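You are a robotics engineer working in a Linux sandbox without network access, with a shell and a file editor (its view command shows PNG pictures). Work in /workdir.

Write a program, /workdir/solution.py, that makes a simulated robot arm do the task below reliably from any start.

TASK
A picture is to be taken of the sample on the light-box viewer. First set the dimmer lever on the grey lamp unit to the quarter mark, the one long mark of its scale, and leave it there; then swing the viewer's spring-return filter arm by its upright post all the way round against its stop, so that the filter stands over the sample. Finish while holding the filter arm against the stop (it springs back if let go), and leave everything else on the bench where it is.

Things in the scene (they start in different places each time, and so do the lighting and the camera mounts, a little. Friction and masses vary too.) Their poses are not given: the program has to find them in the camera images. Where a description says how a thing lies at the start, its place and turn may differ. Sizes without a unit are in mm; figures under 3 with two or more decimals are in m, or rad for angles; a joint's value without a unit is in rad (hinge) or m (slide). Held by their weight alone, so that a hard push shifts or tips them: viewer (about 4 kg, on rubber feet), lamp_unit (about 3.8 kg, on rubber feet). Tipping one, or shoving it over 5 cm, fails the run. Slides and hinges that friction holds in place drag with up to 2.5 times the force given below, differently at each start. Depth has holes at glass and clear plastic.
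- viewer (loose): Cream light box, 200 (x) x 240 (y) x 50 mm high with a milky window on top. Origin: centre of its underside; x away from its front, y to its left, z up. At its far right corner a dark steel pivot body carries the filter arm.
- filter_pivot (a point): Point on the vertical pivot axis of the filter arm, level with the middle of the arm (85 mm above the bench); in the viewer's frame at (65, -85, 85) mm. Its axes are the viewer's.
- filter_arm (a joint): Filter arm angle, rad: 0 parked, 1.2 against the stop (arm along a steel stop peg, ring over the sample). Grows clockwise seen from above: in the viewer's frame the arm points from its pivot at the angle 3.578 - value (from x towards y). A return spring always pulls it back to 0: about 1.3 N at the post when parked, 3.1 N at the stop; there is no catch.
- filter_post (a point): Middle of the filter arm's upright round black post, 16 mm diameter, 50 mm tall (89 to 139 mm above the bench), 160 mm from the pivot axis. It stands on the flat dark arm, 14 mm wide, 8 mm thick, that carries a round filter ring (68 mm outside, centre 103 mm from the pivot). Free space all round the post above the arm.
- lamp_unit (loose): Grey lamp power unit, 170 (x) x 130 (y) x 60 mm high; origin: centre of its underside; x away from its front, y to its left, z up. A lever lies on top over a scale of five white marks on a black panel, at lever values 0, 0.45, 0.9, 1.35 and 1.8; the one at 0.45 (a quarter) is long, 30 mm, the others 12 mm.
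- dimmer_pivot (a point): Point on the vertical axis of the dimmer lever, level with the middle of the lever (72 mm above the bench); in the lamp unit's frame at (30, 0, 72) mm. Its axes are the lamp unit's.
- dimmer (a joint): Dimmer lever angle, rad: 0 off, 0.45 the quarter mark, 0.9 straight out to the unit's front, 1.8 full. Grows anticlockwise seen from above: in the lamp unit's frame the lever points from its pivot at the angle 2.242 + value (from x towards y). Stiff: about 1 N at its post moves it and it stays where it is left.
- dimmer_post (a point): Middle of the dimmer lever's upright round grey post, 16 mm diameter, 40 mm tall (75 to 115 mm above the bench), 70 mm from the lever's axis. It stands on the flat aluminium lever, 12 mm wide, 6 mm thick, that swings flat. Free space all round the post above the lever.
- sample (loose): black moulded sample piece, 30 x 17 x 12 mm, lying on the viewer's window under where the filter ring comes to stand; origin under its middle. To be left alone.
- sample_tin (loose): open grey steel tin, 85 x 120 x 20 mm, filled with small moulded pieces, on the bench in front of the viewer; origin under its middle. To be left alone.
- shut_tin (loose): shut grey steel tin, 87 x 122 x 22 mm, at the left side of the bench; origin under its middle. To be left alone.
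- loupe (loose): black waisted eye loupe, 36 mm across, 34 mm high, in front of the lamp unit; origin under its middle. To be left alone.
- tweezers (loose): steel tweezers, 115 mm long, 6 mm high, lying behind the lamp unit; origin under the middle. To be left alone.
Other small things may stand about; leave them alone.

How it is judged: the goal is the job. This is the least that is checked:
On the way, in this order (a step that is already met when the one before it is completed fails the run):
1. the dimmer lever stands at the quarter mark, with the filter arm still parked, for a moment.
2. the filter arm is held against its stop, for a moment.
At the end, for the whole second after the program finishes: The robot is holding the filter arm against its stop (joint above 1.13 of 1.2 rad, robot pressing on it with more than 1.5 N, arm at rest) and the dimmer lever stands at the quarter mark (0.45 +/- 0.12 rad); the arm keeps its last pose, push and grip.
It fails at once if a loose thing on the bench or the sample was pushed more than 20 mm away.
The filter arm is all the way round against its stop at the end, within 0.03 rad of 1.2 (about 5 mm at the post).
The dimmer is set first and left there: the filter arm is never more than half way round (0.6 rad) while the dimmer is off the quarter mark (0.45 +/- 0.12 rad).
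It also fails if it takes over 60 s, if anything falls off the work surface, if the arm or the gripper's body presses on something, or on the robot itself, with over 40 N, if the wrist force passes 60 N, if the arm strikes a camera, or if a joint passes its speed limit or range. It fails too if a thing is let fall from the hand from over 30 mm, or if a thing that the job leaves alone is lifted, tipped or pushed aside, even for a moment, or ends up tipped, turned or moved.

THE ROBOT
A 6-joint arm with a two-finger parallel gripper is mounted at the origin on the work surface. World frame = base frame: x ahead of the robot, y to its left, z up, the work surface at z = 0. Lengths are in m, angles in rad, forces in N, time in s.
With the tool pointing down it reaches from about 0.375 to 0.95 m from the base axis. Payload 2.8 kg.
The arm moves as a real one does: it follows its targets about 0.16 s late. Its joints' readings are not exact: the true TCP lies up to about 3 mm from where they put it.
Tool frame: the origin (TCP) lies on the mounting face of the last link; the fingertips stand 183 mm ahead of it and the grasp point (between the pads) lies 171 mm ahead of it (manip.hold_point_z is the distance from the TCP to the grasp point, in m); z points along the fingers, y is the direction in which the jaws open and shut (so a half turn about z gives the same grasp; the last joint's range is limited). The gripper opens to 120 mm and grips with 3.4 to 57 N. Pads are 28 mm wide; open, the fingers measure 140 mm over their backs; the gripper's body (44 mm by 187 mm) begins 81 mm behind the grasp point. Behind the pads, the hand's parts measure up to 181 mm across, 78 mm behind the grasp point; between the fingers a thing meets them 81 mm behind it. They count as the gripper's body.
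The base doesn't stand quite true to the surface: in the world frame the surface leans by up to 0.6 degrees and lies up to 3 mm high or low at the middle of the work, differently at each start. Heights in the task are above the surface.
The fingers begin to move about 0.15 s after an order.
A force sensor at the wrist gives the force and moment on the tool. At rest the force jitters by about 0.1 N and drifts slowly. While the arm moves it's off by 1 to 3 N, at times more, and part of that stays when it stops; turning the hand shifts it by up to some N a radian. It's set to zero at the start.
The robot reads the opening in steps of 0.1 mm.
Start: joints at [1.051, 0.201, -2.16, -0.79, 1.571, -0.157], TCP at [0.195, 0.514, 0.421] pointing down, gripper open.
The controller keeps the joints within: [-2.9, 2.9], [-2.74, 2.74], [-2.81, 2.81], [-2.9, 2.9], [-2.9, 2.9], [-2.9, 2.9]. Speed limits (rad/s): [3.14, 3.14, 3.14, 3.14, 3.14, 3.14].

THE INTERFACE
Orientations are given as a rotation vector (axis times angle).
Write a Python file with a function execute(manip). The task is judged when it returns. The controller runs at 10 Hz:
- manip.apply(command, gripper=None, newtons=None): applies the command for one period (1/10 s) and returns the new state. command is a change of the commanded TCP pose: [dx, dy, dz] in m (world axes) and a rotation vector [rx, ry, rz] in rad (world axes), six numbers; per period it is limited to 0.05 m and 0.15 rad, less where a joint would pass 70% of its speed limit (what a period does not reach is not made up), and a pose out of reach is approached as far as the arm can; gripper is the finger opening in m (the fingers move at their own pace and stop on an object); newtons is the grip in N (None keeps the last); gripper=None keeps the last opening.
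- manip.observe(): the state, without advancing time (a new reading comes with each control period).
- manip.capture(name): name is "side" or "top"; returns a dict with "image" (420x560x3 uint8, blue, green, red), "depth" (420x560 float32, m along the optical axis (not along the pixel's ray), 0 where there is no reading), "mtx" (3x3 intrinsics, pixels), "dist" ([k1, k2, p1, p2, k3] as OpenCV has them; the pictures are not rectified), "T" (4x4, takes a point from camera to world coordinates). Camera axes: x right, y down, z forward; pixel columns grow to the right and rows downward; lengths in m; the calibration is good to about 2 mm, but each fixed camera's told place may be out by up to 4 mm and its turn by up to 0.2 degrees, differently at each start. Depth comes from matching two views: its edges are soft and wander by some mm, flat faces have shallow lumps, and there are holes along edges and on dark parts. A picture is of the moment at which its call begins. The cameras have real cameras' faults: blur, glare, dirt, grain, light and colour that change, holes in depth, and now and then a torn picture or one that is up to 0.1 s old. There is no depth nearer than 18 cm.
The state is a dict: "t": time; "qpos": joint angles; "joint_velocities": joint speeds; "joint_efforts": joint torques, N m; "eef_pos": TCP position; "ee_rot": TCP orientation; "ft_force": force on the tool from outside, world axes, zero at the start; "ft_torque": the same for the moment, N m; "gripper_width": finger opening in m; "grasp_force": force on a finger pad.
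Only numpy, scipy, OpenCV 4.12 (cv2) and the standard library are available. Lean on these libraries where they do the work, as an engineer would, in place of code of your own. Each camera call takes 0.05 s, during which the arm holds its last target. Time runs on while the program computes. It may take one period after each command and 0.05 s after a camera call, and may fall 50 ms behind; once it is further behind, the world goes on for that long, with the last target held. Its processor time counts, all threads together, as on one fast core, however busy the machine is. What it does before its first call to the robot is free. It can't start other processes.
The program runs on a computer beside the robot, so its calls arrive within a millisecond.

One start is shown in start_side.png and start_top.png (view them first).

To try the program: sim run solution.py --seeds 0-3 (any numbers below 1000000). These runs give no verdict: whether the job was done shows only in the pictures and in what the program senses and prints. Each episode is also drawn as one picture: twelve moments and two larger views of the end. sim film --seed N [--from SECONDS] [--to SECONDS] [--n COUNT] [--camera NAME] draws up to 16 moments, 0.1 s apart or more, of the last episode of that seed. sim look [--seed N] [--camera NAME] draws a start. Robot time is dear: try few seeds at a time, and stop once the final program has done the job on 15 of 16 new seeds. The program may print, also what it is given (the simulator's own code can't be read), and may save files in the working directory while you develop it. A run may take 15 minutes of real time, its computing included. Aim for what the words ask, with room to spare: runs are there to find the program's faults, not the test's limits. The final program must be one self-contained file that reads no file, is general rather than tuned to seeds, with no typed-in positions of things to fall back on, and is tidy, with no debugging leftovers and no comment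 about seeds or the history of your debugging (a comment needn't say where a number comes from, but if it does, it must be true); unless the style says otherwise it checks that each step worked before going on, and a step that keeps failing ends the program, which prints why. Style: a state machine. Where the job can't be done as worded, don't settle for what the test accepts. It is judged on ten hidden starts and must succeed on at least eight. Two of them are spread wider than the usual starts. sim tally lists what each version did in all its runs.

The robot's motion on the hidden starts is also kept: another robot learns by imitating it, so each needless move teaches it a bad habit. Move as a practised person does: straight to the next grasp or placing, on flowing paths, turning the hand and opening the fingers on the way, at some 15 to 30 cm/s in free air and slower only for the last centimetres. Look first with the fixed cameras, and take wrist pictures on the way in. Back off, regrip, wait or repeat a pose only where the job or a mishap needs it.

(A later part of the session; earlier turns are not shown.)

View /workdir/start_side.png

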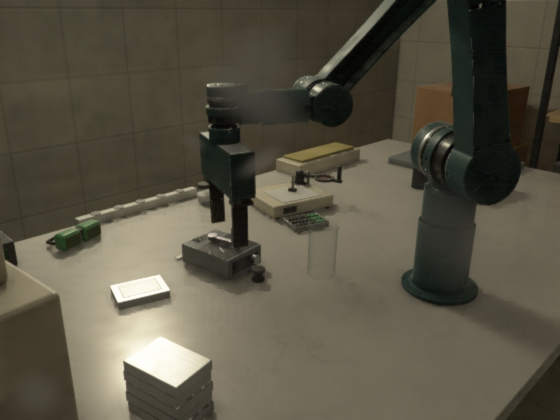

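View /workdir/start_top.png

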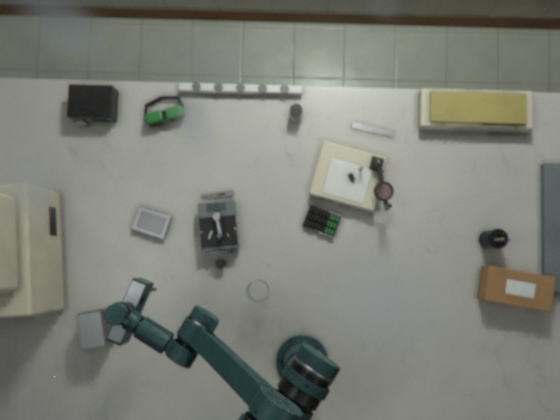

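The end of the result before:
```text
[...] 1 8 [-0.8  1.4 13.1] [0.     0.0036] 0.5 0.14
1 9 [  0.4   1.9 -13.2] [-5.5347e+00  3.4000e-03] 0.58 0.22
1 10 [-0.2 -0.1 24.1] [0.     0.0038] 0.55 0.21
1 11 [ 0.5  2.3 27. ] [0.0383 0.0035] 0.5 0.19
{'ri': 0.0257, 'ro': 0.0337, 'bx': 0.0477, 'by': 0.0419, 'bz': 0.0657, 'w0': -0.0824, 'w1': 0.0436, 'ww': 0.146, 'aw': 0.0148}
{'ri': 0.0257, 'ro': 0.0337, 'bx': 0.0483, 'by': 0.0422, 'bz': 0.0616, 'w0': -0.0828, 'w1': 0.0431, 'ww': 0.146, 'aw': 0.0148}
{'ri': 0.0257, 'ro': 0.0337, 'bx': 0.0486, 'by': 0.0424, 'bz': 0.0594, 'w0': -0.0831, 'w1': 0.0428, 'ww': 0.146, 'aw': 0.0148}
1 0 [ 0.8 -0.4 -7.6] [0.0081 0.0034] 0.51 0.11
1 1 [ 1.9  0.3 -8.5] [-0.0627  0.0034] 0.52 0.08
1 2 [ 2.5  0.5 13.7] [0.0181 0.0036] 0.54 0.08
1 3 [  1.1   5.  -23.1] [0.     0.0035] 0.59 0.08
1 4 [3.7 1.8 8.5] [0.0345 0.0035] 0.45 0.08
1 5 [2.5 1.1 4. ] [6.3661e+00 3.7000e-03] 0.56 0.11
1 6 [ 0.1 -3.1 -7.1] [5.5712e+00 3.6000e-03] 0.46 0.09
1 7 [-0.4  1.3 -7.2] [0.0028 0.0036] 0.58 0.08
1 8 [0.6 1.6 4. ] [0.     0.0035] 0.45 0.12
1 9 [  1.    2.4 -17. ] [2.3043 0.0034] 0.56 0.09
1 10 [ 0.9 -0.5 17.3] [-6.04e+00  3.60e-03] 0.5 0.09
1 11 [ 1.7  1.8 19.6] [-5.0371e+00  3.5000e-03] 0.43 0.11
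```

```bash
cd /workdir; cat > solution.py <<'E'
"""Set the dimmer to the quarter mark, then hold the filter arm against its stop.

The top camera finds both units by fitting their known shapes to its depth and
colour. The round cap of the robot's own wrist, seen in the same camera, ties
the camera's frame to the arm's. Each post is pinched with the jaws across its
lever and carried round the lever's pivot; the stop is found by touch.
"""
from dataclasses import dataclass

import cv2
import numpy as np
from scipy.optimize import least_squares, minimize
from scipy.ndimage import map_coordinates
from scipy.spatial import cKDTree
from scipy.spatial.transform import Rotation
from scipy.special import ndtr

cv2.setNumThreads(1)


class Mishap(Exception):
    """A step did not work; the text says why."""


def heading(angle):
    return np.array([np.cos(angle), np.sin(angle)])


def bearing(vector):
    return np.arctan2(vector[1], vector[0])


def wrapped(angle):
    return (angle + np.pi) % (2 * np.pi) - np.pi


def turned(points, angle):
    """Points (..., 2) turned anticlockwise about the origin."""
    c, s = np.cos(angle), np.sin(angle)
    return points @ np.array([[c, s], [-s, c]])


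# ---------------------------------------------------------------- the things

@dataclass(frozen=True)
class Lever:
    """A flat lever with an upright post, in the frame of the unit it is on."""
    pivot: tuple
    zero: float         # direction of the lever at value 0
    sense: int          # +1 if the value grows anticlockwise
    radius: float       # pivot to post
    grip_height: float  # of the grasp point, above the bench

    def angle(self, value):
        return self.zero + self.sense * value

    def point(self, value, radius=None):
        return self.pivot + (radius or self.radius) * heading(self.angle(value))


DIMMER = Lever((0.030, 0.0), 2.242, 1, 0.070, 0.103)
FILTER = Lever((0.065, -0.085), 3.578, -1, 0.160, 0.119)
LAMP_SIZE = (0.170, 0.130, 0.060)
VIEWER_SIZE = (0.200, 0.240, 0.050)
POST_DIAMETER = 0.016
QUARTER = 0.45
STOP = 1.2


def band(offset, half, blur):
    """How much of a blurred pixel a strip covers, at an offset from the strip's middle."""
    return ndtr((half - offset) / blur) - ndtr((-half - offset) / blur)


def rectangle(uv, centre, size, blur, angle=0.0):
    local = turned(uv - centre, -angle)
    return band(local[:, 0], size[0] / 2, blur) * band(local[:, 1], size[1] / 2, blur)


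def disc(uv, centre, radius, blur):
    return band(np.hypot(*(uv - centre).T), radius, blur)


def spoke(uv, lever, value, inner, outer, width, blur):
    middle = lever.point(value, (inner + outer) / 2)
    return rectangle(uv, middle, (outer - inner, width), blur, lever.angle(value))


def lamp_layers(at, value, blur):
    """The lamp unit's painted shapes, topmost first; at(z) is where the pixels cross height z."""
    top, post = at(0.060), DIMMER.point(value)
    return [
        disc(at(0.115), post, 0.008, blur),
        np.max([disc(at(z), post, 0.008, blur) for z in (0.078, 0.090, 0.102)], axis=0),
        disc(at(0.076), DIMMER.pivot, 0.013, blur),
        spoke(at(0.074), DIMMER, value, 0, DIMMER.radius, 0.012, blur),
        spoke(top, DIMMER, QUARTER, 0.051, 0.082, 0.007, blur),
        sum(spoke(top, DIMMER, mark, 0.069, 0.082, 0.003, blur) for mark in (0, 0.9, 1.35, 1.8)),
        rectangle(top, (-0.021, 0), (0.106, 0.200), blur),  # black panel
        rectangle(top, (0.0645, 0), (0.029, 0.069), blur),  # vent
    ]


def viewer_layers(at, value, blur):
    """The viewer's painted shapes, topmost first."""
    top, arm = at(0.050), at(0.087)
    ring, post = FILTER.point(value, 0.103), FILTER.point(value)
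    return [
        np.max([disc(at(z), post, 0.008, blur) for z in (0.092, 0.107, 0.122, 0.137)], axis=0),
        disc(arm, ring, 0.026, blur),
        disc(arm, ring, 0.034, blur),
        spoke(arm, FILTER, value, 0, FILTER.radius, 0.014, blur),
        np.max([rectangle(at(z), FILTER.pivot, (0.048, 0.042), blur) for z in (0.052, 0.066)], axis=0),
        rectangle(top, (-0.020, 0), (0.126, 0.146), blur),  # window
        rectangle(top, 0, VIEWER_SIZE, blur),
    ]


# -------------------------------------------------------------------- seeing

WORK_CENTRE = np.array([0.55, 0.0])
MAP_CORNER, MAP_SHAPE, MAP_CELL = np.array([0.1, -0.75]), (160, 250), 0.006
BLUR = 0.0034         # of the top camera's pictures, at the bench
CAP_HEIGHT = 0.085    # the wrist's round cap: above the TCP, and its radius
CAP_RADIUS = 0.0265


class View:
    """A few pictures of the top camera, merged to get rid of grain, holes and tears."""

    def __init__(self, shots):
        first = shots[0]
        self.mtx, self.dist = first["mtx"], np.asarray(first["dist"], float)
        self.turn, self.eye = first["T"][:3, :3], first["T"][:3, 3]
        self.images = np.array([shot["image"] for shot in shots])
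        self.depths = np.array([shot["depth"] for shot in shots])

    def pixels(self, points):
        local = (np.reshape(points, (-1, 3)) - self.eye) @ self.turn
        return cv2.projectPoints(local, np.zeros(3), np.zeros(3), self.mtx, self.dist)[0][:, 0]

    def window(self, centre, half):
        """Pixel bounds (u0, v0, u1, v1) of a level square about a point."""
        corners = self.pixels([np.add(centre, (a, b, 0)) for a in (-half, half) for b in (-half, half)])
        return np.clip([corners.min(0), corners.max(0) + 1], 0, self.depths.shape[:0:-1]).astype(int).ravel()

    def colours(self, u0, v0, u1, v1):
        return np.median(self.images[:, v0:v1, u0:u1], axis=0).astype(np.float32)

    def rays(self, u0, v0, u1, v1):
        """Pixel coordinates, world rays and mean depths (nan if none) in a window."""
        grid = np.dstack(np.meshgrid(np.arange(u0, u1), np.arange(v0, v1))).reshape(-1, 2)
        flat = cv2.undistortPoints(grid[:, None].astype(np.float32), self.mtx, self.dist)[:, 0]
        depths = self.depths[:, v0:v1, u0:u1]
        count = (depths > 0).sum(0)
        depth = np.where(count > 0, depths.sum(0) / np.maximum(count, 1), np.nan)
        return grid, np.c_[flat, np.ones(len(flat))] @ self.turn.T, depth.ravel()

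    def hit(self, rays, z):
        """Where rays cross the level z."""
        return self.eye[:2] + rays[:, :2] * ((z - self.eye[2]) / rays[:, 2])[:, None]


class Bench:
    """The bench's plane, and the heights of what stands on it."""

    def __init__(self, view):
        _, rays, depth = view.rays(*view.window([*WORK_CENTRE, 0], 0.75))
        points = (view.eye + rays * depth[:, None])[np.isfinite(depth)]
        sample = points[(abs(points[:, :2] - WORK_CENTRE) < (0.3, 0.55)).all(1)][::5]
        if len(sample) < 500:
            raise Mishap("the top camera gives too little depth on the bench")
        basis = np.c_[sample[:, :2] - WORK_CENTRE, np.ones(len(sample))]
        plane = np.array([0, 0, np.median(sample[:, 2])])
        for margin in (0.02, 0.008, 0.005):
            flat = abs(sample[:, 2] - basis @ plane) < margin
            plane = np.linalg.lstsq(basis[flat], sample[flat, 2], rcond=None)[0]
        self.slope = plane[:2]
        # The bench's middle is known to lie near z = 0, which fixes the depth's scale.
        self.depth_scale = view.eye[2] / (view.eye[2] - plane[2])
        points = view.eye + (points - view.eye) * self.depth_scale
        self.xy, self.height = points[:, :2], points[:, 2] - self.level(points[:, :2])

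    def level(self, xy):
        return (xy - WORK_CENTRE) @ self.slope

    def find_box(self, size, name):
        """Pose (x, y, yaw up to a half turn) of the box of this size."""
        cell = np.floor((self.xy - MAP_CORNER) / MAP_CELL).astype(int)
        on_map = ((cell >= 0) & (cell < MAP_SHAPE)).all(1)
        index, cells = np.ravel_multi_index(cell[on_map].T, MAP_SHAPE), np.prod(MAP_SHAPE)
        excess = self.height[on_map] - size[2]
        vote = np.select([excess < -0.016, excess < 0.016], [-1.0, 1.0], 0.0)
        votes = np.bincount(index, vote, cells) / np.maximum(np.bincount(index, None, cells), 1)
        votes = votes.reshape(MAP_SHAPE).astype(np.float32)

        reach = int(np.hypot(*size[:2]) / 2 / MAP_CELL) + 6
        uv = np.mgrid[-reach:reach + 1, -reach:reach + 1].reshape(2, -1).T * MAP_CELL
        matches = []
        for yaw in np.arange(-np.pi / 2, np.pi / 2, np.pi / 24):
            inside = rectangle(uv, 0, size, MAP_CELL / 2, yaw)
            rim = rectangle(uv, 0, np.add(size, 0.05), MAP_CELL / 2, yaw) - inside
            kernel = (inside / inside.sum() - rim / rim.sum()).reshape(2 * reach + 1, -1) / 2
            scores = cv2.filter2D(votes, -1, kernel.astype(np.float32), borderType=cv2.BORDER_CONSTANT)
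            _, score, _, (j, i) = cv2.minMaxLoc(scores)
            matches.append((score, *(MAP_CORNER + np.add((i, j), 0.5) * MAP_CELL), yaw))
        score, *pose = max(matches)
        if score < 0.55:
            raise Mishap(f"no box of the {name}'s size is in view")

        near = rectangle(self.xy, pose[:2], np.add(size, 0.05), MAP_CELL, pose[2]) > 0.5
        xy, height = self.xy[near], self.height[near]
        return least_squares(lambda p: size[2] * rectangle(xy, p[:2], size, 0.005, p[2]) - height,
                             pose, loss="cauchy", f_scale=0.008, x_scale=(0.01, 0.01, 0.1), ftol=1e-5).x


class Portrait:
    """The pixels that show one unit, to be compared with its drawn shapes.

    Only differences between neighbouring pixels count and each shape's colour
    is free, so that light, glare and shadows matter little.
    """

    def __init__(self, view, bench, pose, layers, region):
        self.view, self.layers, self.level = view, layers, bench.level(pose[:2])
        window = view.window([*pose[:2], self.level + 0.06], 0.22)
        grid, self.rays, depth = view.rays(*window)
        wanted = region(self.frame(pose))
        overhead = view.eye[2] + self.rays[:, 2] * depth * bench.depth_scale > 0.16
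        overhead = cv2.dilate(overhead.reshape(window[3] - window[1], -1).astype(np.uint8), np.ones((5, 5)))
        shown = wanted & (overhead.ravel() == 0)
        self.rays = self.rays[shown]
        self.first, self.second = cKDTree(grid[shown]).query_pairs(1.5, output_type="ndarray").T
        colour = view.colours(*window).reshape(-1, 3)[shown]
        self.steps = colour[self.first] - colour[self.second]
        if len(self.steps):
            self.steps /= self.steps.std() + 1e-6

    def frame(self, pose):
        return lambda z: turned(self.view.hit(self.rays, self.level + z) - pose[:2], -pose[2])

    def misfit(self, pose, value):
        free, shares = 1.0, []
        for cover in self.layers(self.frame(pose), value, BLUR):
            shares.append(free * cover)
            free = free * (1 - cover)
        shares = np.column_stack(shares)
        basis = shares[self.first] - shares[self.second]
        paint = np.linalg.solve(basis.T @ basis + 1e-3 * np.eye(basis.shape[1]), basis.T @ self.steps)
        return (basis @ paint - self.steps).ravel()


def refine(misfit, guess):
    """Robust fit of (x, y, yaw[, value]); also the share of the picture's edges left unexplained."""
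    fit = least_squares(misfit, guess, x_scale=(0.001, 0.001, 0.01, 0.01)[:len(guess)],
                        loss="cauchy", f_scale=0.5, ftol=3e-4, max_nfev=15)
    return fit.x, np.mean(fit.fun ** 2)


def lamp_region(at):
    return (abs(at(0.060)) < (0.078, 0.057)).all(1)


def viewer_region(at):
    top = at(0.050)
    arm = spoke(at(0.087), FILTER, 0, 0, 0.185, 0.090, BLUR) > 0.5
    clear_of_sample = np.hypot(*(top - FILTER.point(STOP, 0.103)).T) > 0.045
    return ((abs(top) < (0.093, 0.113)).all(1) | arm) & clear_of_sample


def best_match(view, bench, poses, values, layers, region):
    """The portrait, pose and lever value, out of those offered, that fit best."""
    portraits = [(Portrait(view, bench, pose, layers, region), pose) for pose in poses]
    return min(((portrait, pose, value) for portrait, pose in portraits for value in values),
               key=lambda match: np.mean(match[0].misfit(*match[1:]) ** 2))


def find_lamp(view, bench):
    """The lamp unit's pose and the dimmer's value."""
    box = bench.find_box(LAMP_SIZE, "lamp unit")
    portrait, pose, value = best_match(view, bench, (box, box + (0, 0, np.pi)),
                                       np.linspace(0, 1.8, 16), lamp_layers, lamp_region)
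    found, unexplained = refine(lambda q: portrait.misfit(q[:3], q[3]), [*pose, value])
    if unexplained > 0.6:
        raise Mishap("the lamp unit's lever and scale can't be made out")
    return found[:3], found[3]


def find_viewer(view, bench):
    """The viewer's pose."""
    box = bench.find_box(VIEWER_SIZE, "viewer")
    portrait, pose, _ = best_match(view, bench, (box, box + (0, 0, np.pi)), [0], viewer_layers, viewer_region)
    found, unexplained = refine(lambda q: portrait.misfit(q, 0), pose)
    if unexplained > 0.7:
        raise Mishap("the viewer's filter arm can't be made out")
    return found


def read_dimmer(view, bench, pose):
    """The dimmer's value on a lamp unit of known pose, or None if the arm hides it."""
    portrait = Portrait(view, bench, pose, lamp_layers, lamp_region)
    if len(portrait.rays) < 600:
        return None
    value = min(np.linspace(0, 1.8, 17), key=lambda v: np.mean(portrait.misfit(pose, v) ** 2))
    found, unexplained = refine(lambda q: portrait.misfit(q[:3], q[3]), [*pose, value])
    return found[3] if unexplained < 0.6 else None


# -------------------------------------------------------------------- moving

PERIOD = 0.1
TRAVEL_HEIGHT = 0.195   # of the grasp point: the fingertips clear both posts
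TRAVEL_SPEED = 0.28
TURN_SPEED = 1.1
OPENING = 0.046


def ramp(t, duration, blend):
    """Progress from 0 to 1 at an even pace, with smooth starts and stops that last `blend`."""
    blend = min(blend, duration / 2)

    def run_up(s):
        s = np.maximum(s, 0)
        return np.where(s < blend, (s - blend / np.pi * np.sin(np.pi * s / blend)) / 2, s - blend / 2)

    return (run_up(t) - run_up(t - duration + blend)) / (duration - blend)


def ticks(duration):
    return np.arange(1, np.ceil(duration / PERIOD) + 1) * PERIOD


class Hand:
    """The downward-pointing hand; a pose is the grasp point and the yaw, (x, y, z, yaw)."""

    def __init__(self, manip):
        self.manip = manip
        self.state = manip.observe()
        self.target = self.pose

    def on_axis(self, distance):
        """The point this far ahead of the TCP."""
        return self.state["eef_pos"] + Rotation.from_rotvec(self.state["ee_rot"]).apply([0, 0, distance])

    @property
    def pose(self):
        yaw = bearing(Rotation.from_rotvec(self.state["ee_rot"]).apply([1, 0, 0]))
        return np.r_[self.on_axis(self.manip.hold_point_z), yaw]

    @property
    def force(self):
        return np.asarray(self.state["ft_force"])

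    def step(self, target=None, opening=None, newtons=None):
        change = np.zeros(4) if target is None else target - self.target
        self.state = self.manip.apply([*change[:3], 0, 0, change[3]], opening, newtons)
        self.target = self.target + change

    def look(self, count):
        shots = [self.manip.capture("top") for _ in range(count)]
        self.state = self.manip.observe()
        return View(shots)

    def path_to(self, goal):
        """Up, round the base and down onto a pose, as one flowing move."""
        start = self.target
        polar = np.array([[np.hypot(*p[:2]), bearing(p), p[3]] for p in (start, goal)])
        span = polar[1] - polar[0]
        distance = np.hypot(span[0], span[1] * polar[:, 0].mean())
        across = max(distance / TRAVEL_SPEED, abs(span[2]) / TURN_SPEED, 0.5) + 0.5
        rising = start[2] < TRAVEL_HEIGHT
        rise, delay = (0.7, 0.3) if rising else (across, 0.0)
        descent = 1.0
        descent_start = delay + across - 0.45
        t = ticks(descent_start + descent)
        radius, angle, yaw = (polar[0] + np.outer(ramp(t - delay, across, 0.5), span)).T
        z = (start[2] + (TRAVEL_HEIGHT - start[2]) * ramp(t, rise, 0.35)
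             + (goal[2] - TRAVEL_HEIGHT) * ramp(t - descent_start, descent, 0.5))
        return np.c_[(radius * heading(angle)).T, z, yaw]


def about(pose, pivot, angle):
    """A hand pose carried round an upright axis."""
    return np.r_[pivot + turned(pose[:2] - pivot, angle), pose[2], pose[3] + angle]
E
cat > exp1.py <<'E'
import sys,pickle,time
sys.path.insert(0,'/workdir')
from solution import *
class Rec:
    def __init__(s,m): s.m=m;s.hold_point_z=m.hold_point_z;s.log=[];s.tag=''
    def observe(s): return s.m.observe()
    def capture(s,n): return s.m.capture(n)
    def apply(s,c,g=None,n=None):
        r=s.m.apply(c,g,n);s.log.append((s.tag,c,g,r));return r
def execute(m):
    m=Rec(m);h=Hand(m);out={'log':m.log,'looks':[]}
    def look(tag):
        sh=[m.capture('top') for _ in range(4)];out['looks'].append((tag,sh,m.observe()));return View(sh)
    v=look('start');b=Bench(v);lp,val=find_lamp(v,b);vp=find_viewer(v,b);print(lp,val,vp,m.observe()['t'])
    out.update(lp=lp,val=val,vp=vp)
    def go(lever,pose,val,N):
        post=pose[:2]+turned(lever.point(val),pose[2])
        m.tag='go'
        for p in h.path_to(np.r_[post,lever.grip_height+b.level(post),wrapped(pose[2]+lever.angle(val)-np.pi)]): h.step(p,OPENING)
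        m.tag='close'
        for _ in range(10): h.step(None,0.0,N)
        return pose[:2]+turned(np.array(lever.pivot),pose[2])
    P=go(DIMMER,lp,val,5);look('grip1')
    s=h.target;T=abs(val-QUARTER)/1.0+.4;m.tag='turn'
    for t in ticks(T): h.step(about(s,P,(QUARTER-val)*ramp(t,T,.4)))
    for _ in range(5):h.step()
    look('set');m.tag='open'
    for _ in range(5):h.step(None,OPENING)
    P=go(FILTER,vp,0,6);v=look('grip2');print('dimmer',read_dimmer(v,b,lp))
    s=h.target;T=2.;m.tag='swing'
    for t in ticks(T): h.step(about(s,P,-1.1*ramp(t,T,.5)))
    m.tag='rest'
    for _ in range(5):h.step()
    f0=h.force;a=1.1;m.tag='press'
    while a<1.3 and np.linalg.norm(h.force-f0)<9:
        a+=.004;h.step(about(s,P,-a))
    print('a',a);m.tag='hold'
    for _ in range(10):h.step()
    v=look('end');print('dimmer',read_dimmer(v,b,lp))
    pickle.dump(out,open('data/e%d.pkl'%time.time_ns(),'wb'))
E
sim run exp1.py --seeds 1; cat > show.py <<'E'
import pickle,glob,sys,numpy as np
from scipy.spatial.transform import Rotation as R
np.set_printoptions(precision=1,suppress=True,linewidth=200)
o=pickle.load(open(sorted(glob.glob('data/'+sys.argv[1]+'*.pkl'))[int(sys.argv[2])],'rb'))
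s0=o['looks'][0][2];cmd=s0['eef_pos'].copy()
for tag,c,g,s in o['log']:
    cmd=cmd+c[:3];M=R.from_rotvec(s['ee_rot']).as_matrix()
    print('%5.2f %-14s'%(s['t'],tag),'z %.3f'%(s['eef_pos'][2]-.171),'v %3.0f'%(np.linalg.norm(c[:3])*1e4),'err',(cmd-s['eef_pos'])*1000@M,'tilt',M[:2,2]*1000,'F',s['ft_force']@M,'w %.1f g %.1f'%(s['gripper_width']*1000,s['grasp_force']),'qd %.2f'%abs(s['joint_velocities']).max())
E
python3 show.py e -1
```

```text
seed 1: ran (19.92 s, 0.62 s of it while the program computed)
  peaks (forces smoothed over 0.04 s; joint_speed as a share of its limit): {'wrist_N': 16.73, 'joint_speed': 0.35}
  printed:
    [ 0.59529901 -0.16146969 -0.53815791] 1.0133124704680607 [ 0.66006793  0.14638634 -0.16861176] 0.625
    dimmer 0.436229697484347
    a 1.2200000000000002
    dimmer 0.4404143468518865
seed 1 drawn, picture: /workdir/pics/film_13_1.png
1 run
 0.72 go             z 0.246 v   9 err [0.  0.9 0.1] tilt [-5.6 -9.6] F [ 0.1 -0.1  0.3] w 120.1 g 0.0 qd 0.00
 0.82 go             z 0.246 v  58 err [0.2 6.6 0.7] tilt [-5.7 -9.8] F [ 0.1 -0.3  0. ] w 113.8 g 0.0 qd 0.01
 0.93 go             z 0.246 v 137 err [ 0.6 17.   2.1] tilt [-6.  -9.4] F [ 0.3 -1.5  0.4] w 89.1 g 0.0 qd 0.13
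 1.02 go             z 0.248 v 216 err [ 0.3 28.1  5.2] tilt [-3.  -4.1] F [-0.2 -1.5  0. ] w 60.9 g 0.0 qd 0.26
 1.12 go             z 0.250 v 265 err [-0.6 36.7  8.9] tilt [1.4 2.9] F [ 0.3 -1.2 -0.5] w 47.8 g 0.0 qd 0.38
 1.23 go             z 0.248 v 274 err [-0.3 40.9  8.5] tilt [0.8 1.5] F [-0.4 -1.5 -0.1] w 46.2 g 0.0 qd 0.45
 1.32 go             z 0.246 v 275 err [-0.2 42.4  8.6] tilt [1.  1.4] F [ 0.3 -0.3 -0.8] w 46.0 g 0.0 qd 0.48
 1.43 go             z 0.245 v 275 err [ 0.  43.   8.7] tilt [1.2 1.4] F [1.5 0.7 0.6] w 46.0 g 0.0 qd 0.49
 1.52 go             z 0.243 v 276 err [ 0.3 43.3  8.6] tilt [1.2 1.3] F [-0.2 -0.4 -0.5] w 46.0 g 0.0 qd 0.49
 1.62 go             z 0.241 v 276 err [ 0.5 43.5  8.6] tilt [1.3 1.2] F [-0.4 -1.7  0.6] w 46.0 g 0.0 qd 0.49
 1.73 go             z 0.240 v 277 err [ 0.7 43.7  8.6] tilt [1.3 1.2] F [-1.7 -1.3 -0. ] w 46.0 g 0.0 qd 0.49
 1.82 go             z 0.238 v 277 err [ 1.  43.8  8.6] tilt [1.3 1. ] F [-0.1 -1.  -1.6] w 46.0 g 0.0 qd 0.49
 1.93 go             z 0.236 v 278 err [ 1.3 44.   8.6] tilt [1.4 1. ] F [-0.5 -0.1 -0.7] w 46.0 g 0.0 qd 0.49
 2.02 go             z 0.235 v 279 err [ 1.5 44.2  8.6] tilt [1.4 0.9] F [-1.6 -0.8  0.3] w 46.0 g 0.0 qd 0.49
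 2.12 go             z 0.233 v 279 err [ 1.8 44.4  8.6] tilt [1.4 0.8] F [-1.2 -2.2 -0.3] w 46.0 g 0.0 qd 0.49
 2.23 go             z 0.231 v 280 err [ 2.1 44.5  8.6] tilt [1.5 0.8] F [ 0.7 -0.6  0.1] w 46.0 g 0.0 qd 0.49
 2.33 go             z 0.230 v 280 err [ 2.4 44.7  8.6] tilt [1.5 0.7] F [-1.4 -0.6 -0.7] w 46.0 g 0.0 qd 0.49
 2.42 go             z 0.228 v 281 err [ 2.7 44.9  8.6] tilt [1.6 0.6] F [-2.5 -0.1 -0.2] w 46.0 g 0.0 qd 0.49
 2.52 go             z 0.226 v 281 err [ 3.  45.1  8.6] tilt [1.6 0.5] F [-2.3 -1.9 -1.3] w 46.0 g 0.0 qd 0.49
 2.62 go             z 0.225 v 282 err [ 3.3 45.2  8.6] tilt [1.6 0.4] F [-2.1 -1.3 -1.3] w 46.0 g 0.0 qd 0.49
 2.73 go             z 0.223 v 282 err [ 3.6 45.4  8.6] tilt [1.6 0.4] F [-2.8  0.9 -0.8] w 46.0 g 0.0 qd 0.49
 2.83 go             z 0.222 v 283 err [ 3.9 45.5  8.6] tilt [1.5 0.3] F [-3.  -0.3 -0.9] w 46.0 g 0.0 qd 0.49
 2.92 go             z 0.220 v 283 err [ 4.2 45.6  8.7] tilt [1.7 0.2] F [-3.7 -0.4 -0.7] w 46.0 g 0.0 qd 0.49
 3.02 go             z 0.218 v 284 err [ 4.6 45.7  8.7] tilt [1.6 0.1] F [-2.9  0.6 -0.2] w 46.0 g 0.0 qd 0.49
 3.12 go             z 0.217 v 284 err [ 4.9 45.9  8.6] tilt [1.6 0. ] F [-3.3  0.4 -1. ] w 46.0 g 0.0 qd 0.49
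 3.23 go             z 0.215 v 285 err [ 5.2 46.   8.7] tilt [ 1.6 -0. ] F [-2.2 -0.5  0.9] w 46.0 g 0.0 qd 0.49
 3.33 go             z 0.213 v 285 err [ 5.6 46.1  8.7] tilt [ 1.6 -0.1] F [-4.  -0.6  0.6] w 46.0 g 0.0 qd 0.49
 3.42 go             z 0.212 v 286 err [ 6.  46.2  8.6] tilt [ 1.6 -0.2] F [-2.4 -0.7 -0.4] w 46.0 g 0.0 qd 0.49
 3.52 go             z 0.210 v 286 err [ 6.3 46.3  8.7] tilt [ 1.6 -0.3] F [-6.   0.3  0.4] w 46.0 g 0.0 qd 0.49
 3.62 go             z 0.208 v 285 err [ 6.6 46.2  8.7] tilt [ 1.6 -0.4] F [-3.6  0.5  1.5] w 46.0 g 0.0 qd 0.49
 3.73 go             z 0.207 v 257 err [ 6.7 43.4  9.3] tilt [ 1.6 -0.6] F [-3.3 -0.3  1. ] w 46.0 g 0.0 qd 0.48
 3.83 go             z 0.205 v 192 err [ 5.9 35.3 12.9] tilt [ 2.2 -1.1] F [-3.8  1.4  0.3] w 46.0 g 0.0 qd 0.42
 3.92 go             z 0.201 v 142 err [ 3.7 23.6 19.8] tilt [ 4.1 -2. ] F [-5.4  2.   1. ] w 46.0 g 0.0 qd 0.31
 4.03 go             z 0.195 v 153 err [-0.2 12.5 28.6] tilt [ 9.3 -4.2] F [-5.7  2.  -0.3] w 46.0 g 0.0 qd 0.32
 4.12 go             z 0.183 v 180 err [-2.6  5.7 34.1] tilt [10.2 -4.5] F [-4.5  1.9 -0.7] w 46.0 g 0.0 qd 0.41
 4.22 go             z 0.166 v 178 err [-3.1  3.3 35.4] tilt [ 8.6 -3.7] F [-4.   1.3  0.2] w 46.0 g 0.0 qd 0.48
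 4.33 go             z 0.148 v 144 err [-3.3  2.5 32.2] tilt [ 7.3 -3.1] F [-4.4  1.1 -0.1] w 46.0 g 0.0 qd 0.46
 4.42 go             z 0.132 v  90 err [-3.3  2.3 25.2] tilt [ 5.8 -2.5] F [-4.   1.9 -0.6] w 46.0 g 0.0 qd 0.37
 4.53 go             z 0.120 v  37 err [-3.1  2.3 17. ] tilt [ 4.8 -2.1] F [-3.6  0.   0.1] w 46.0 g 0.0 qd 0.26
 4.62 go             z 0.113 v   5 err [-2.2  2.3 10.1] tilt [ 3.5 -1.5] F [-3.7  0.8  0. ] w 46.0 g 0.0 qd 0.13
 4.72 close          z 0.110 v   0 err [-1.5  2.3  6.7] tilt [ 2.5 -1. ] F [-4.5  0.8 -0.1] w 46.0 g 0.0 qd 0.06
 4.83 close          z 0.109 v   0 err [-1.1  2.2  5.6] tilt [ 2.5 -1.1] F [-4.4  0.5 -0.2] w 39.8 g 0.0 qd 0.02
 4.92 close          z 0.108 v   0 err [-0.9  1.8  5.2] tilt [ 1.2 -3.1] F [-5.6  4.1 -1.6] w 15.8 g 7.9 qd 0.05
 5.03 close          z 0.108 v   0 err [-0.8  2.   5.1] tilt [ 1.9 -2.4] F [-5.7  2.3 -3.2] w 15.8 g 5.0 qd 0.01
 5.12 close          z 0.108 v   0 err [-0.8  2.   5.1] tilt [ 2.  -2.5] F [-5.7  2.3 -4.5] w 15.8 g 5.0 qd 0.00
 5.22 close          z 0.108 v   0 err [-0.8  2.   5. ] tilt [ 2.  -2.6] F [-6.   2.3 -5.7] w 15.8 g 5.0 qd 0.00
 5.33 close          z 0.108 v   0 err [-0.8  2.   5. ] tilt [ 2.  -2.7] F [-6.2  2.4 -6.5] w 15.8 g 5.0 qd 0.00
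 5.42 close          z 0.108 v   0 err [-0.7  2.   5. ] tilt [ 2.1 -2.7] F [-6.2  2.3 -6.2] w 15.8 g 5.0 qd 0.00
 5.53 close          z 0.108 v   0 err [-0.8  2.   5. ] tilt [ 2.1 -2.7] F [-6.   2.4 -6.3] w 15.8 g 5.0 qd 0.00
 5.62 close          z 0.108 v   0 err [-0.7  2.   5. ] tilt [ 2.  -2.7] F [-6.2  2.2 -6.4] w 15.8 g 5.0 qd 0.00
 5.92 turn           z 0.108 v   3 err [-0.7  1.7  5. ] tilt [ 2.  -2.7] F [-6.3  2.3 -6.1] w 15.8 g 5.0 qd 0.02
 6.03 turn           z 0.108 v  22 err [-0.7 -0.5  5. ] tilt [ 2.2 -2.5] F [-6.1  2.3 -5.9] w 15.8 g 5.0 qd 0.14
 6.12 turn           z 0.108 v  48 err [-0.5 -5.   5. ] tilt [ 2.8 -1.4] F [-5.   0.7 -4.5] w 15.8 g 5.0 qd 0.41
 6.22 turn           z 0.108 v  66 err [-0.2 -9.9  4.8] tilt [ 2.9 -2.3] F [-2.7  1.4 -5.3] w 15.8 g 5.0 qd 0.74
 6.33 turn           z 0.108 v  70 err [  0.2 -12.3   4.7] tilt [ 3.7 -3.7] F [ 0.   3.  -3.2] w 15.8 g 5.0 qd 0.96
 6.42 turn           z 0.108 v  70 err [  0.2 -12.9   4.8] tilt [ 5.6 -4.4] F [-1.1  1.4 -3.1] w 15.8 g 5.0 qd 1.06
 6.53 turn           z 0.108 v  61 err [ -0.1 -12.3   4.7] tilt [ 5.5 -4.6] F [-0.8  2.7 -3.2] w 15.8 g 5.0 qd 1.04
 6.62 turn           z 0.108 v  39 err [-0.5 -9.8  4.7] tilt [ 5.5 -4.7] F [-1.2  2.4 -3.1] w 15.8 g 5.0 qd 0.87
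 6.72 turn           z 0.108 v  14 err [-0.9 -6.3  4.7] tilt [ 5.6 -4.9] F [-0.8  3.7 -3.9] w 15.8 g 5.0 qd 0.58
 6.83 turn           z 0.108 v   1 err [-1.  -3.7  4.6] tilt [ 5.5 -5. ] F [-1.6  3.  -3. ] w 15.8 g 5.0 qd 0.28
 6.92 turn           z 0.108 v   0 err [-1.  -2.   4.6] tilt [ 3.9 -5.4] F [-0.3  3.4 -3.5] w 15.8 g 5.0 qd 0.11
 7.03 turn           z 0.108 v   0 err [-1.  -0.9  4.6] tilt [ 2.6 -6.5] F [ 1.7  3.6 -2.4] w 15.8 g 5.0 qd 0.04
 7.12 turn           z 0.108 v   0 err [-0.9 -0.7  4.6] tilt [ 2.6 -6.8] F [ 2.1  3.8 -2.5] w 15.8 g 5.0 qd 0.01
 7.22 turn           z 0.108 v   0 err [-0.9 -0.6  4.6] tilt [ 2.6 -6.8] F [ 2.4  3.9 -2.2] w 15.8 g 5.0 qd 0.00
 7.33 turn           z 0.108 v   0 err [-0.9 -0.6  4.6] tilt [ 2.5 -6.8] F [ 2.4  3.9 -2.2] w 15.8 g 5.0 qd 0.00
 7.62 open           z 0.108 v   0 err [-0.9 -0.6  4.6] tilt [ 2.5 -6.8] F [ 2.1  3.7 -2.2] w 15.8 g 5.0 qd 0.00
 7.72 open           z 0.106 v   0 err [ 0.8 -0.3  2.9] tilt [-0.6  2. ] F [-4.8  3.2 -0.3] w 22.1 g 0.0 qd 0.11
 7.83 open           z 0.106 v   0 err [1.1 0.4 2.7] tilt [-1.8  2.5] F [-4.7  2.6 -1.4] w 41.6 g 0.0 qd 0.01
 7.92 open           z 0.105 v   0 err [1.7 0.9 2.3] tilt [-2.7  3. ] F [-4.9  3.2  0.1] w 45.4 g 0.0 qd 0.01
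 8.03 open           z 0.106 v   0 err [1.4 1.6 3.1] tilt [-0.5  2.3] F [-5.1  2.5 -0.3] w 45.9 g 0.0 qd 0.01
 8.12 go             z 0.106 v  17 err [1.4 1.8 1.3] tilt [-1.3  2.6] F [-4.6  2.3 -0.5] w 46.0 g 0.0 qd 0.02
 8.22 go             z 0.105 v 104 err [ 1.4  1.9 -9.7] tilt [-5.2  4. ] F [-5.   2.5 -0.2] w 46.0 g 0.0 qd 0.12
 8.32 go             z 0.109 v 211 err [  1.7   1.5 -27.1] tilt [-12.9   6.7] F [-5.8  2.9  1.7] w 46.0 g 0.0 qd 0.31
 8.43 go             z 0.126 v 260 err [  0.7   1.9 -35.8] tilt [-8.7  5.2] F [-4.5  2.5  0.1] w 46.0 g 0.0 qd 0.52
 8.53 go             z 0.149 v 213 err [ -1.6   1.1 -34.4] tilt [-6.6  4.3] F [-5.1  3.2  0.6] w 46.0 g 0.0 qd 0.59
 8.62 go             z 0.172 v 119 err [ -5.3  -0.7 -21.9] tilt [-2.3  2.8] F [-5.2  1.9 -0.8] w 46.0 g 0.0 qd 0.48
 8.72 go             z 0.188 v  94 err [-9.5 -3.4 -7.7] tilt [0.3 1.8] F [-4.5  2.6 -0.5] w 46.0 g 0.0 qd 0.47
 8.82 go             z 0.195 v 113 err [-12.8  -5.9  -0.4] tilt [0.3 1.9] F [-4.1  3.1  0. ] w 46.0 g 0.0 qd 0.68
 8.93 go             z 0.200 v 116 err [-15.7  -7.    4.4] tilt [5.7 0.3] F [-5.1  2.2 -0.1] w 46.0 g 0.0 qd 0.82
 9.03 go             z 0.200 v 116 err [-15.4  -8.6   4.6] tilt [3.5 1. ] F [-4.5  2.4  0.5] w 46.0 g 0.0 qd 0.89
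 9.12 go             z 0.199 v 115 err [-14.4 -10.1   4. ] tilt [0.1 2. ] F [-5.2  1.2 -0.8] w 46.0 g 0.0 qd 0.91
 9.22 go             z 0.199 v 114 err [-13.3 -11.3   3.4] tilt [-3.4  2.9] F [-3.4  0.3 -0.4] w 46.0 g 0.0 qd 0.91
 9.32 go             z 0.198 v 114 err [-12.  -12.4   2.9] tilt [-6.1  3.5] F [-4.8  0.9 -0.2] w 46.0 g 0.0 qd 0.92
 9.43 go             z 0.198 v 113 err [-11.  -13.3   3.1] tilt [-5.5  3.3] F [-4.4  0.1 -0.1] w 46.0 g 0.0 qd 0.92
 9.53 go             z 0.198 v 112 err [ -9.7 -14.2   3.2] tilt [-5.6  3.1] F [-4.6  0.2  0.4] w 46.0 g 0.0 qd 0.92
 9.62 go             z 0.198 v  99 err [ -8.1 -13.7   3.8] tilt [-5.4  3. ] F [-3.8  0.7 -1. ] w 46.0 g 0.0 qd 0.88
 9.72 go             z 0.198 v  78 err [ -6.3 -11.1   7. ] tilt [-4.8  2.9] F [-2.9  0.4 -0.1] w 46.0 g 0.0 qd 0.76
 9.82 go             z 0.196 v  88 err [-4.7 -6.9 13.3] tilt [-3.4  2.6] F [-2.5 -0.7 -0.2] w 46.0 g 0.0 qd 0.55
 9.93 go             z 0.195 v 124 err [-4.5 -2.7 24.4] tilt [6.5 1.3] F [-2.8 -0.8 -1.4] w 46.0 g 0.0 qd 0.32
10.03 go             z 0.185 v 148 err [-4.1 -0.2 29.1] tilt [6.  1.3] F [-2.7 -0.5 -0.5] w 46.0 g 0.0 qd 0.36
10.12 go             z 0.172 v 146 err [-4.1  0.6 30.2] tilt [4.5 1.4] F [-2.3 -0.3 -1.1] w 46.0 g 0.0 qd 0.42
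10.22 go             z 0.157 v 117 err [-4.2  0.7 27.5] tilt [3.4 1.6] F [-2.6 -0.2 -0.5] w 46.0 g 0.0 qd 0.40
10.32 go             z 0.144 v  72 err [-4.1  0.7 21.6] tilt [1.9 1.7] F [-2.4  0.6 -0.5] w 46.0 g 0.0 qd 0.32
10.43 go             z 0.135 v  29 err [-3.9  0.8 14.9] tilt [2.  0.9] F [-2.6 -0.5 -0.4] w 46.0 g 0.0 qd 0.25
10.53 go             z 0.128 v   4 err [-3.1  1.1  8.9] tilt [0.9 0.7] F [-3.1 -0.2  0.3] w 46.0 g 0.0 qd 0.13
10.62 close          z 0.125 v   0 err [-2.6  1.2  6.2] tilt [0.9 0.4] F [-2.3 -0.1  0.5] w 46.0 g 0.0 qd 0.06
10.72 close          z 0.125 v   0 err [-2.3  1.4  5.3] tilt [1.3 0.2] F [-2.7 -0.2  0.2] w 39.8 g 0.0 qd 0.02
10.82 close          z 0.124 v   0 err [-2.1  1.   5. ] tilt [ 1.7 -2.1] F [-4.4  1.  -2.1] w 15.8 g 8.6 qd 0.08
10.93 close          z 0.124 v   0 err [-2.1  1.1  5.1] tilt [ 2.2 -2.4] F [-3.2  1.2 -2.4] w 15.8 g 6.0 qd 0.01
11.03 close          z 0.124 v   0 err [-2.   1.2  5. ] tilt [ 2.4 -2.4] F [-3.3  0.7 -3.7] w 15.8 g 6.0 qd 0.00
11.12 close          z 0.124 v   0 err [-2.   1.2  5. ] tilt [ 2.5 -2.5] F [-3.4  0.8 -4.7] w 15.8 g 6.0 qd 0.00
11.22 close          z 0.124 v   0 err [-2.   1.2  5. ] tilt [ 2.6 -2.6] F [-3.8  1.  -5.7] w 15.8 g 6.0 qd 0.00
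11.32 close          z 0.124 v   0 err [-2.   1.1  4.9] tilt [ 2.6 -2.6] F [-3.5  1.1 -5.8] w 15.8 g 6.0 qd 0.00
11.43 close          z 0.124 v   0 err [-2.   1.2  5. ] tilt [ 2.6 -2.6] F [-3.4  0.8 -5.7] w 15.8 g 6.0 qd 0.00
11.53 close          z 0.124 v   0 err [-2.   1.2  4.9] tilt [ 2.5 -2.6] F [-3.8  0.7 -5.7] w 15.8 g 6.0 qd 0.00
11.89 swing          z 0.124 v   4 err [-2.   0.8  4.9] tilt [ 2.5 -2.6] F [-3.5  1.  -5.8] w 15.8 g 6.0 qd 0.00
11.99 swing          z 0.124 v  25 err [-2.  -1.5  4.9] tilt [ 2.4 -3. ] F [-4.1  1.8 -6.3] w 15.8 g 6.0 qd 0.02
12.09 swing          z 0.124 v  59 err [-2.  -5.5  4.9] tilt [ 2.8 -3.2] F [-4.3  1.5 -7.4] w 15.8 g 6.0 qd 0.24
12.19 swing          z 0.124 v  93 err [ -1.8 -10.5   4.8] tilt [ 3.3 -3.6] F [ -6.6   0.7 -11.5] w 15.8 g 6.0 qd 0.47
12.29 swing          z 0.124 v 114 err [ -1.8 -14.5   4.5] tilt [ 3.8 -3.3] F [ -5.1   1.8 -12.1] w 15.8 g 6.0 qd 0.70
12.39 swing          z 0.124 v 117 err [ -1.9 -16.2   4.5] tilt [ 4.5 -3. ] F [ -3.7   2.3 -11.7] w 15.8 g 6.0 qd 0.85
12.49 swing          z 0.124 v 117 err [ -2.1 -16.6   4.6] tilt [ 5.4 -2.6] F [ 0.6  2.1 -7.4] w 15.8 g 6.0 qd 0.91
12.59 swing          z 0.124 v 117 err [ -1.3 -16.8   4.7] tilt [ 6. -3.] F [ 6.2  1.5 -3. ] w 15.8 g 6.0 qd 0.94
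12.69 swing          z 0.124 v 117 err [  0.3 -17.    4.8] tilt [ 6.2 -3.7] F [ 3.5  2.6 -1.4] w 15.8 g 6.0 qd 0.94
12.79 swing          z 0.124 v 117 err [  0.7 -17.2   4.8] tilt [ 7.5 -4.4] F [4.1 3.4 0.2] w 15.8 g 6.0 qd 0.94
12.89 swing          z 0.124 v 117 err [  0.6 -17.4   4.7] tilt [ 7.5 -5. ] F [5.3 2.7 0.5] w 15.8 g 6.0 qd 0.93
12.99 swing          z 0.124 v 117 err [  0.6 -17.7   4.7] tilt [ 7.7 -5.9] F [ 5.6  4.  -0.2] w 15.8 g 6.0 qd 0.93
13.09 swing          z 0.124 v 117 err [  0.5 -17.9   4.7] tilt [ 7.9 -6.6] F [ 4.2  2.1 -0.2] w 15.8 g 6.0 qd 0.92
13.19 swing          z 0.124 v 117 err [  0.3 -18.2   4.6] tilt [ 7.9 -7.6] F [ 4.6  3.6 -1.2] w 15.8 g 6.0 qd 0.91
13.29 swing          z 0.124 v 117 err [  0.1 -18.4   4.5] tilt [ 8.1 -8.5] F [ 5.5  3.1 -1. ] w 15.8 g 6.0 qd 0.89
13.39 swing          z 0.124 v 114 err [ -0.2 -18.3   4.5] tilt [  8.3 -10. ] F [ 4.8  4.  -1.3] w 15.8 g 6.0 qd 0.87
13.49 swing          z 0.124 v  93 err [ -0.5 -16.3   4.4] tilt [  8.4 -11.1] F [ 5.4  5.7 -2.6] w 15.8 g 6.0 qd 0.80
13.59 swing          z 0.124 v  59 err [ -1.  -12.3   4.4] tilt [  8.8 -12. ] F [ 6.5  5.6 -2.7] w 15.8 g 6.0 qd 0.63
13.69 swing          z 0.124 v  25 err [-1.4 -7.4  4.3] tilt [  8.9 -12.7] F [ 6.7  4.8 -3.1] w 15.8 g 6.0 qd 0.42
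13.79 swing          z 0.124 v   4 err [-1.5 -3.5  4.2] tilt [  8.9 -13. ] F [ 6.9  4.8 -3.6] w 15.8 g 6.0 qd 0.22
13.89 rest           z 0.123 v   0 err [-1.5 -1.6  4.2] tilt [  8.7 -13.1] F [ 6.6  5.4 -3.7] w 15.8 g 6.0 qd 0.09
13.99 rest           z 0.123 v   0 err [-1.5 -1.   4.2] tilt [  8.5 -13. ] F [ 6.5  5.1 -4.2] w 15.8 g 6.0 qd 0.03
14.09 rest           z 0.123 v   0 err [-1.5 -0.8  4.2] tilt [  8.5 -12.9] F [ 6.1  5.4 -4.5] w 15.8 g 6.0 qd 0.01
14.19 rest           z 0.123 v   0 err [-1.5 -0.7  4.2] tilt [  8.4 -12.9] F [ 6.1  5.4 -4.6] w 15.8 g 6.0 qd 0.00
14.29 rest           z 0.123 v   0 err [-1.5 -0.7  4.2] tilt [  8.5 -12.9] F [ 6.   4.9 -4.5] w 15.8 g 6.0 qd 0.00
14.39 press          z 0.123 v   6 err [-1.5 -1.3  4.2] tilt [  8.4 -12.9] F [ 6.2  5.3 -4.2] w 15.8 g 6.0 qd 0.02
14.49 press          z 0.123 v   6 err [-1.5 -1.6  4.1] tilt [  8.3 -13. ] F [ 6.   5.3 -4.4] w 15.8 g 6.0 qd 0.03
14.59 press          z 0.123 v   6 err [-1.5 -1.7  4.2] tilt [  8.5 -13. ] F [ 6.1  5.1 -4.2] w 15.8 g 6.0 qd 0.04
14.69 press          z 0.123 v   6 err [-1.6 -1.7  4.2] tilt [  8.5 -13. ] F [ 6.4  5.4 -4.2] w 15.8 g 6.0 qd 0.04
14.79 press          z 0.123 v   6 err [-1.5 -1.7  4.2] tilt [  8.4 -13. ] F [ 6.5  5.3 -4.4] w 15.8 g 6.0 qd 0.04
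14.89 press          z 0.123 v   6 err [-1.5 -1.7  4.2] tilt [  8.4 -13. ] F [ 6.3  5.3 -4.4] w 15.8 g 6.0 qd 0.05
14.99 press          z 0.123 v   6 err [-1.6 -1.7  4.2] tilt [  8.5 -13.1] F [ 6.2  5.5 -4.8] w 15.8 g 6.0 qd 0.05
15.09 press          z 0.123 v   6 err [-1.6 -1.7  4.1] tilt [  8.4 -13.1] F [ 6.6  5.8 -5. ] w 15.8 g 6.0 qd 0.05
15.19 press          z 0.123 v   6 err [-1.6 -1.7  4.1] tilt [  8.4 -13.1] F [ 6.4  5.9 -4.4] w 15.8 g 6.0 qd 0.05
15.29 press          z 0.123 v   6 err [-1.6 -1.7  4.1] tilt [  8.4 -13.2] F [ 6.2  5.6 -4.5] w 15.8 g 6.0 qd 0.05
15.39 press          z 0.123 v   6 err [-1.6 -1.7  4.1] tilt [  8.5 -13.2] F [ 6.5  5.6 -4.8] w 15.8 g 6.0 qd 0.05
15.49 press          z 0.123 v   6 err [-1.6 -1.7  4.1] tilt [  8.4 -13.3] F [ 6.6  5.6 -4.8] w 15.8 g 6.0 qd 0.04
15.59 press          z 0.123 v   6 err [-1.6 -1.7  4.1] tilt [  8.4 -13.3] F [ 6.3  5.8 -4.6] w 15.8 g 6.0 qd 0.05
15.69 press          z 0.123 v   6 err [-1.6 -1.7  4.1] tilt [  8.2 -13.1] F [ 6.1  5.6 -4.5] w 15.8 g 6.0 qd 0.04
15.79 press          z 0.123 v   6 err [-1.6 -1.7  4.1] tilt [  8.3 -13.1] F [ 6.   5.6 -4.8] w 15.8 g 6.0 qd 0.05
15.89 press          z 0.123 v   6 err [-1.6 -1.7  4.1] tilt [  8.3 -13.2] F [ 5.9  5.9 -4.6] w 15.8 g 6.0 qd 0.05
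15.99 press          z 0.123 v   6 err [-1.6 -1.7  4. ] tilt [  8.2 -13.1] F [ 6.2  6.  -5.1] w 15.8 g 6.0 qd 0.04
16.09 press          z 0.123 v   6 err [-1.6 -1.7  4.1] tilt [  8.3 -13.2] F [ 6.1  6.4 -5.2] w 15.8 g 6.0 qd 0.05
16.19 press          z 0.123 v   6 err [-1.6 -1.7  4. ] tilt [  8.3 -13.2] F [ 6.2  6.  -5.3] w 15.8 g 6.0 qd 0.04
16.29 press          z 0.123 v   6 err [-1.6 -1.7  4. ] tilt [  8.2 -13.2] F [ 5.9  5.6 -5.5] w 15.8 g 6.0 qd 0.05
16.39 press          z 0.123 v   6 err [-1.6 -1.7  4. ] tilt [  8.2 -13.3] F [ 6.   5.8 -5.3] w 15.8 g 6.0 qd 0.04
16.49 press          z 0.123 v   6 err [-1.7 -1.7  4. ] tilt [  8.2 -13.3] F [ 5.9  6.  -5.6] w 15.8 g 6.0 qd 0.05
16.59 press          z 0.123 v   6 err [-1.7 -1.7  4. ] tilt [  8.2 -13.3] F [ 6.   5.8 -5.5] w 15.8 g 6.0 qd 0.04
16.69 press          z 0.123 v   6 err [-1.7 -1.7  4. ] tilt [  8.3 -13.4] F [ 6.3  5.9 -5.9] w 15.8 g 6.0 qd 0.04
16.79 press          z 0.123 v   6 err [-1.7 -1.7  4. ] tilt [  8.2 -13.4] F [ 6.2  6.2 -5.7] w 15.8 g 6.0 qd 0.05
16.89 press          z 0.123 v   6 err [-1.6 -1.7  3.9] tilt [  8.  -13.1] F [ 5.9  5.7 -5.8] w 15.8 g 6.0 qd 0.05
16.99 press          z 0.123 v   6 err [-1.6 -1.8  3.9] tilt [  7.8 -13.3] F [ 5.5  7.  -6.6] w 15.8 g 6.0 qd 0.04
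17.09 press          z 0.123 v   6 err [-1.3 -2.   3.6] tilt [  6.3 -12.5] F [ 3.5  8.8 -7.4] w 15.8 g 6.0 qd 0.05
17.19 press          z 0.123 v   6 err [-0.9 -2.1  3.3] tilt [  5.2 -12.6] F [ 2.1  9.9 -8.6] w 15.8 g 6.0 qd 0.04
17.29 press          z 0.122 v   6 err [-0.8 -2.4  2.9] tilt [  3.9 -12.9] F [ 2.  12.  -9.4] w 15.8 g 6.0 qd 0.05
17.39 hold           z 0.122 v   0 err [-0.4 -2.   2.4] tilt [  2.2 -12.8] F [ 1.2 12.7 -9.7] w 15.8 g 6.0 qd 0.03
17.49 hold           z 0.122 v   0 err [-0.4 -1.8  2.4] tilt [  2.1 -13.1] F [  1.   13.4 -10.7] w 15.8 g 6.0 qd 0.01
17.59 hold           z 0.122 v   0 err [-0.4 -1.7  2.4] tilt [  2.  -13.1] F [  0.7  13.6 -10.9] w 15.8 g 6.0 qd 0.00
17.69 hold           z 0.122 v   0 err [-0.4 -1.7  2.4] tilt [  1.9 -13.2] F [  0.6  13.6 -10.7] w 15.8 g 6.0 qd 0.00
17.79 hold           z 0.122 v   0 err [-0.4 -1.7  2.4] tilt [  1.9 -13.2] F [  0.7  13.7 -10.8] w 15.8 g 6.0 qd 0.00
17.89 hold           z 0.122 v   0 err [-0.3 -1.7  2.3] tilt [  1.9 -13.3] F [  0.6  13.9 -11.1] w 15.8 g 6.0 qd 0.00
17.99 hold           z 0.122 v   0 err [-0.4 -1.7  2.3] tilt [  1.9 -13.2] F [  0.7  13.7 -10.8] w 15.8 g 6.0 qd 0.00
18.09 hold           z 0.122 v   0 err [-0.3 -1.7  2.4] tilt [  2.  -13.2] F [  1.   13.8 -11.1] w 15.8 g 6.0 qd 0.00
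18.19 hold           z 0.122 v   0 err [-0.3 -1.7  2.3] tilt [  1.8 -13.2] F [  0.7  13.9 -11. ] w 15.8 g 6.0 qd 0.00
18.29 hold           z 0.122 v   0 err [-0.3 -1.7  2.4] tilt [  1.9 -13.2] F [  0.7  13.9 -10.8] w 15.8 g 6.0 qd 0.00
```

View /workdir/pics/film_13_1.png

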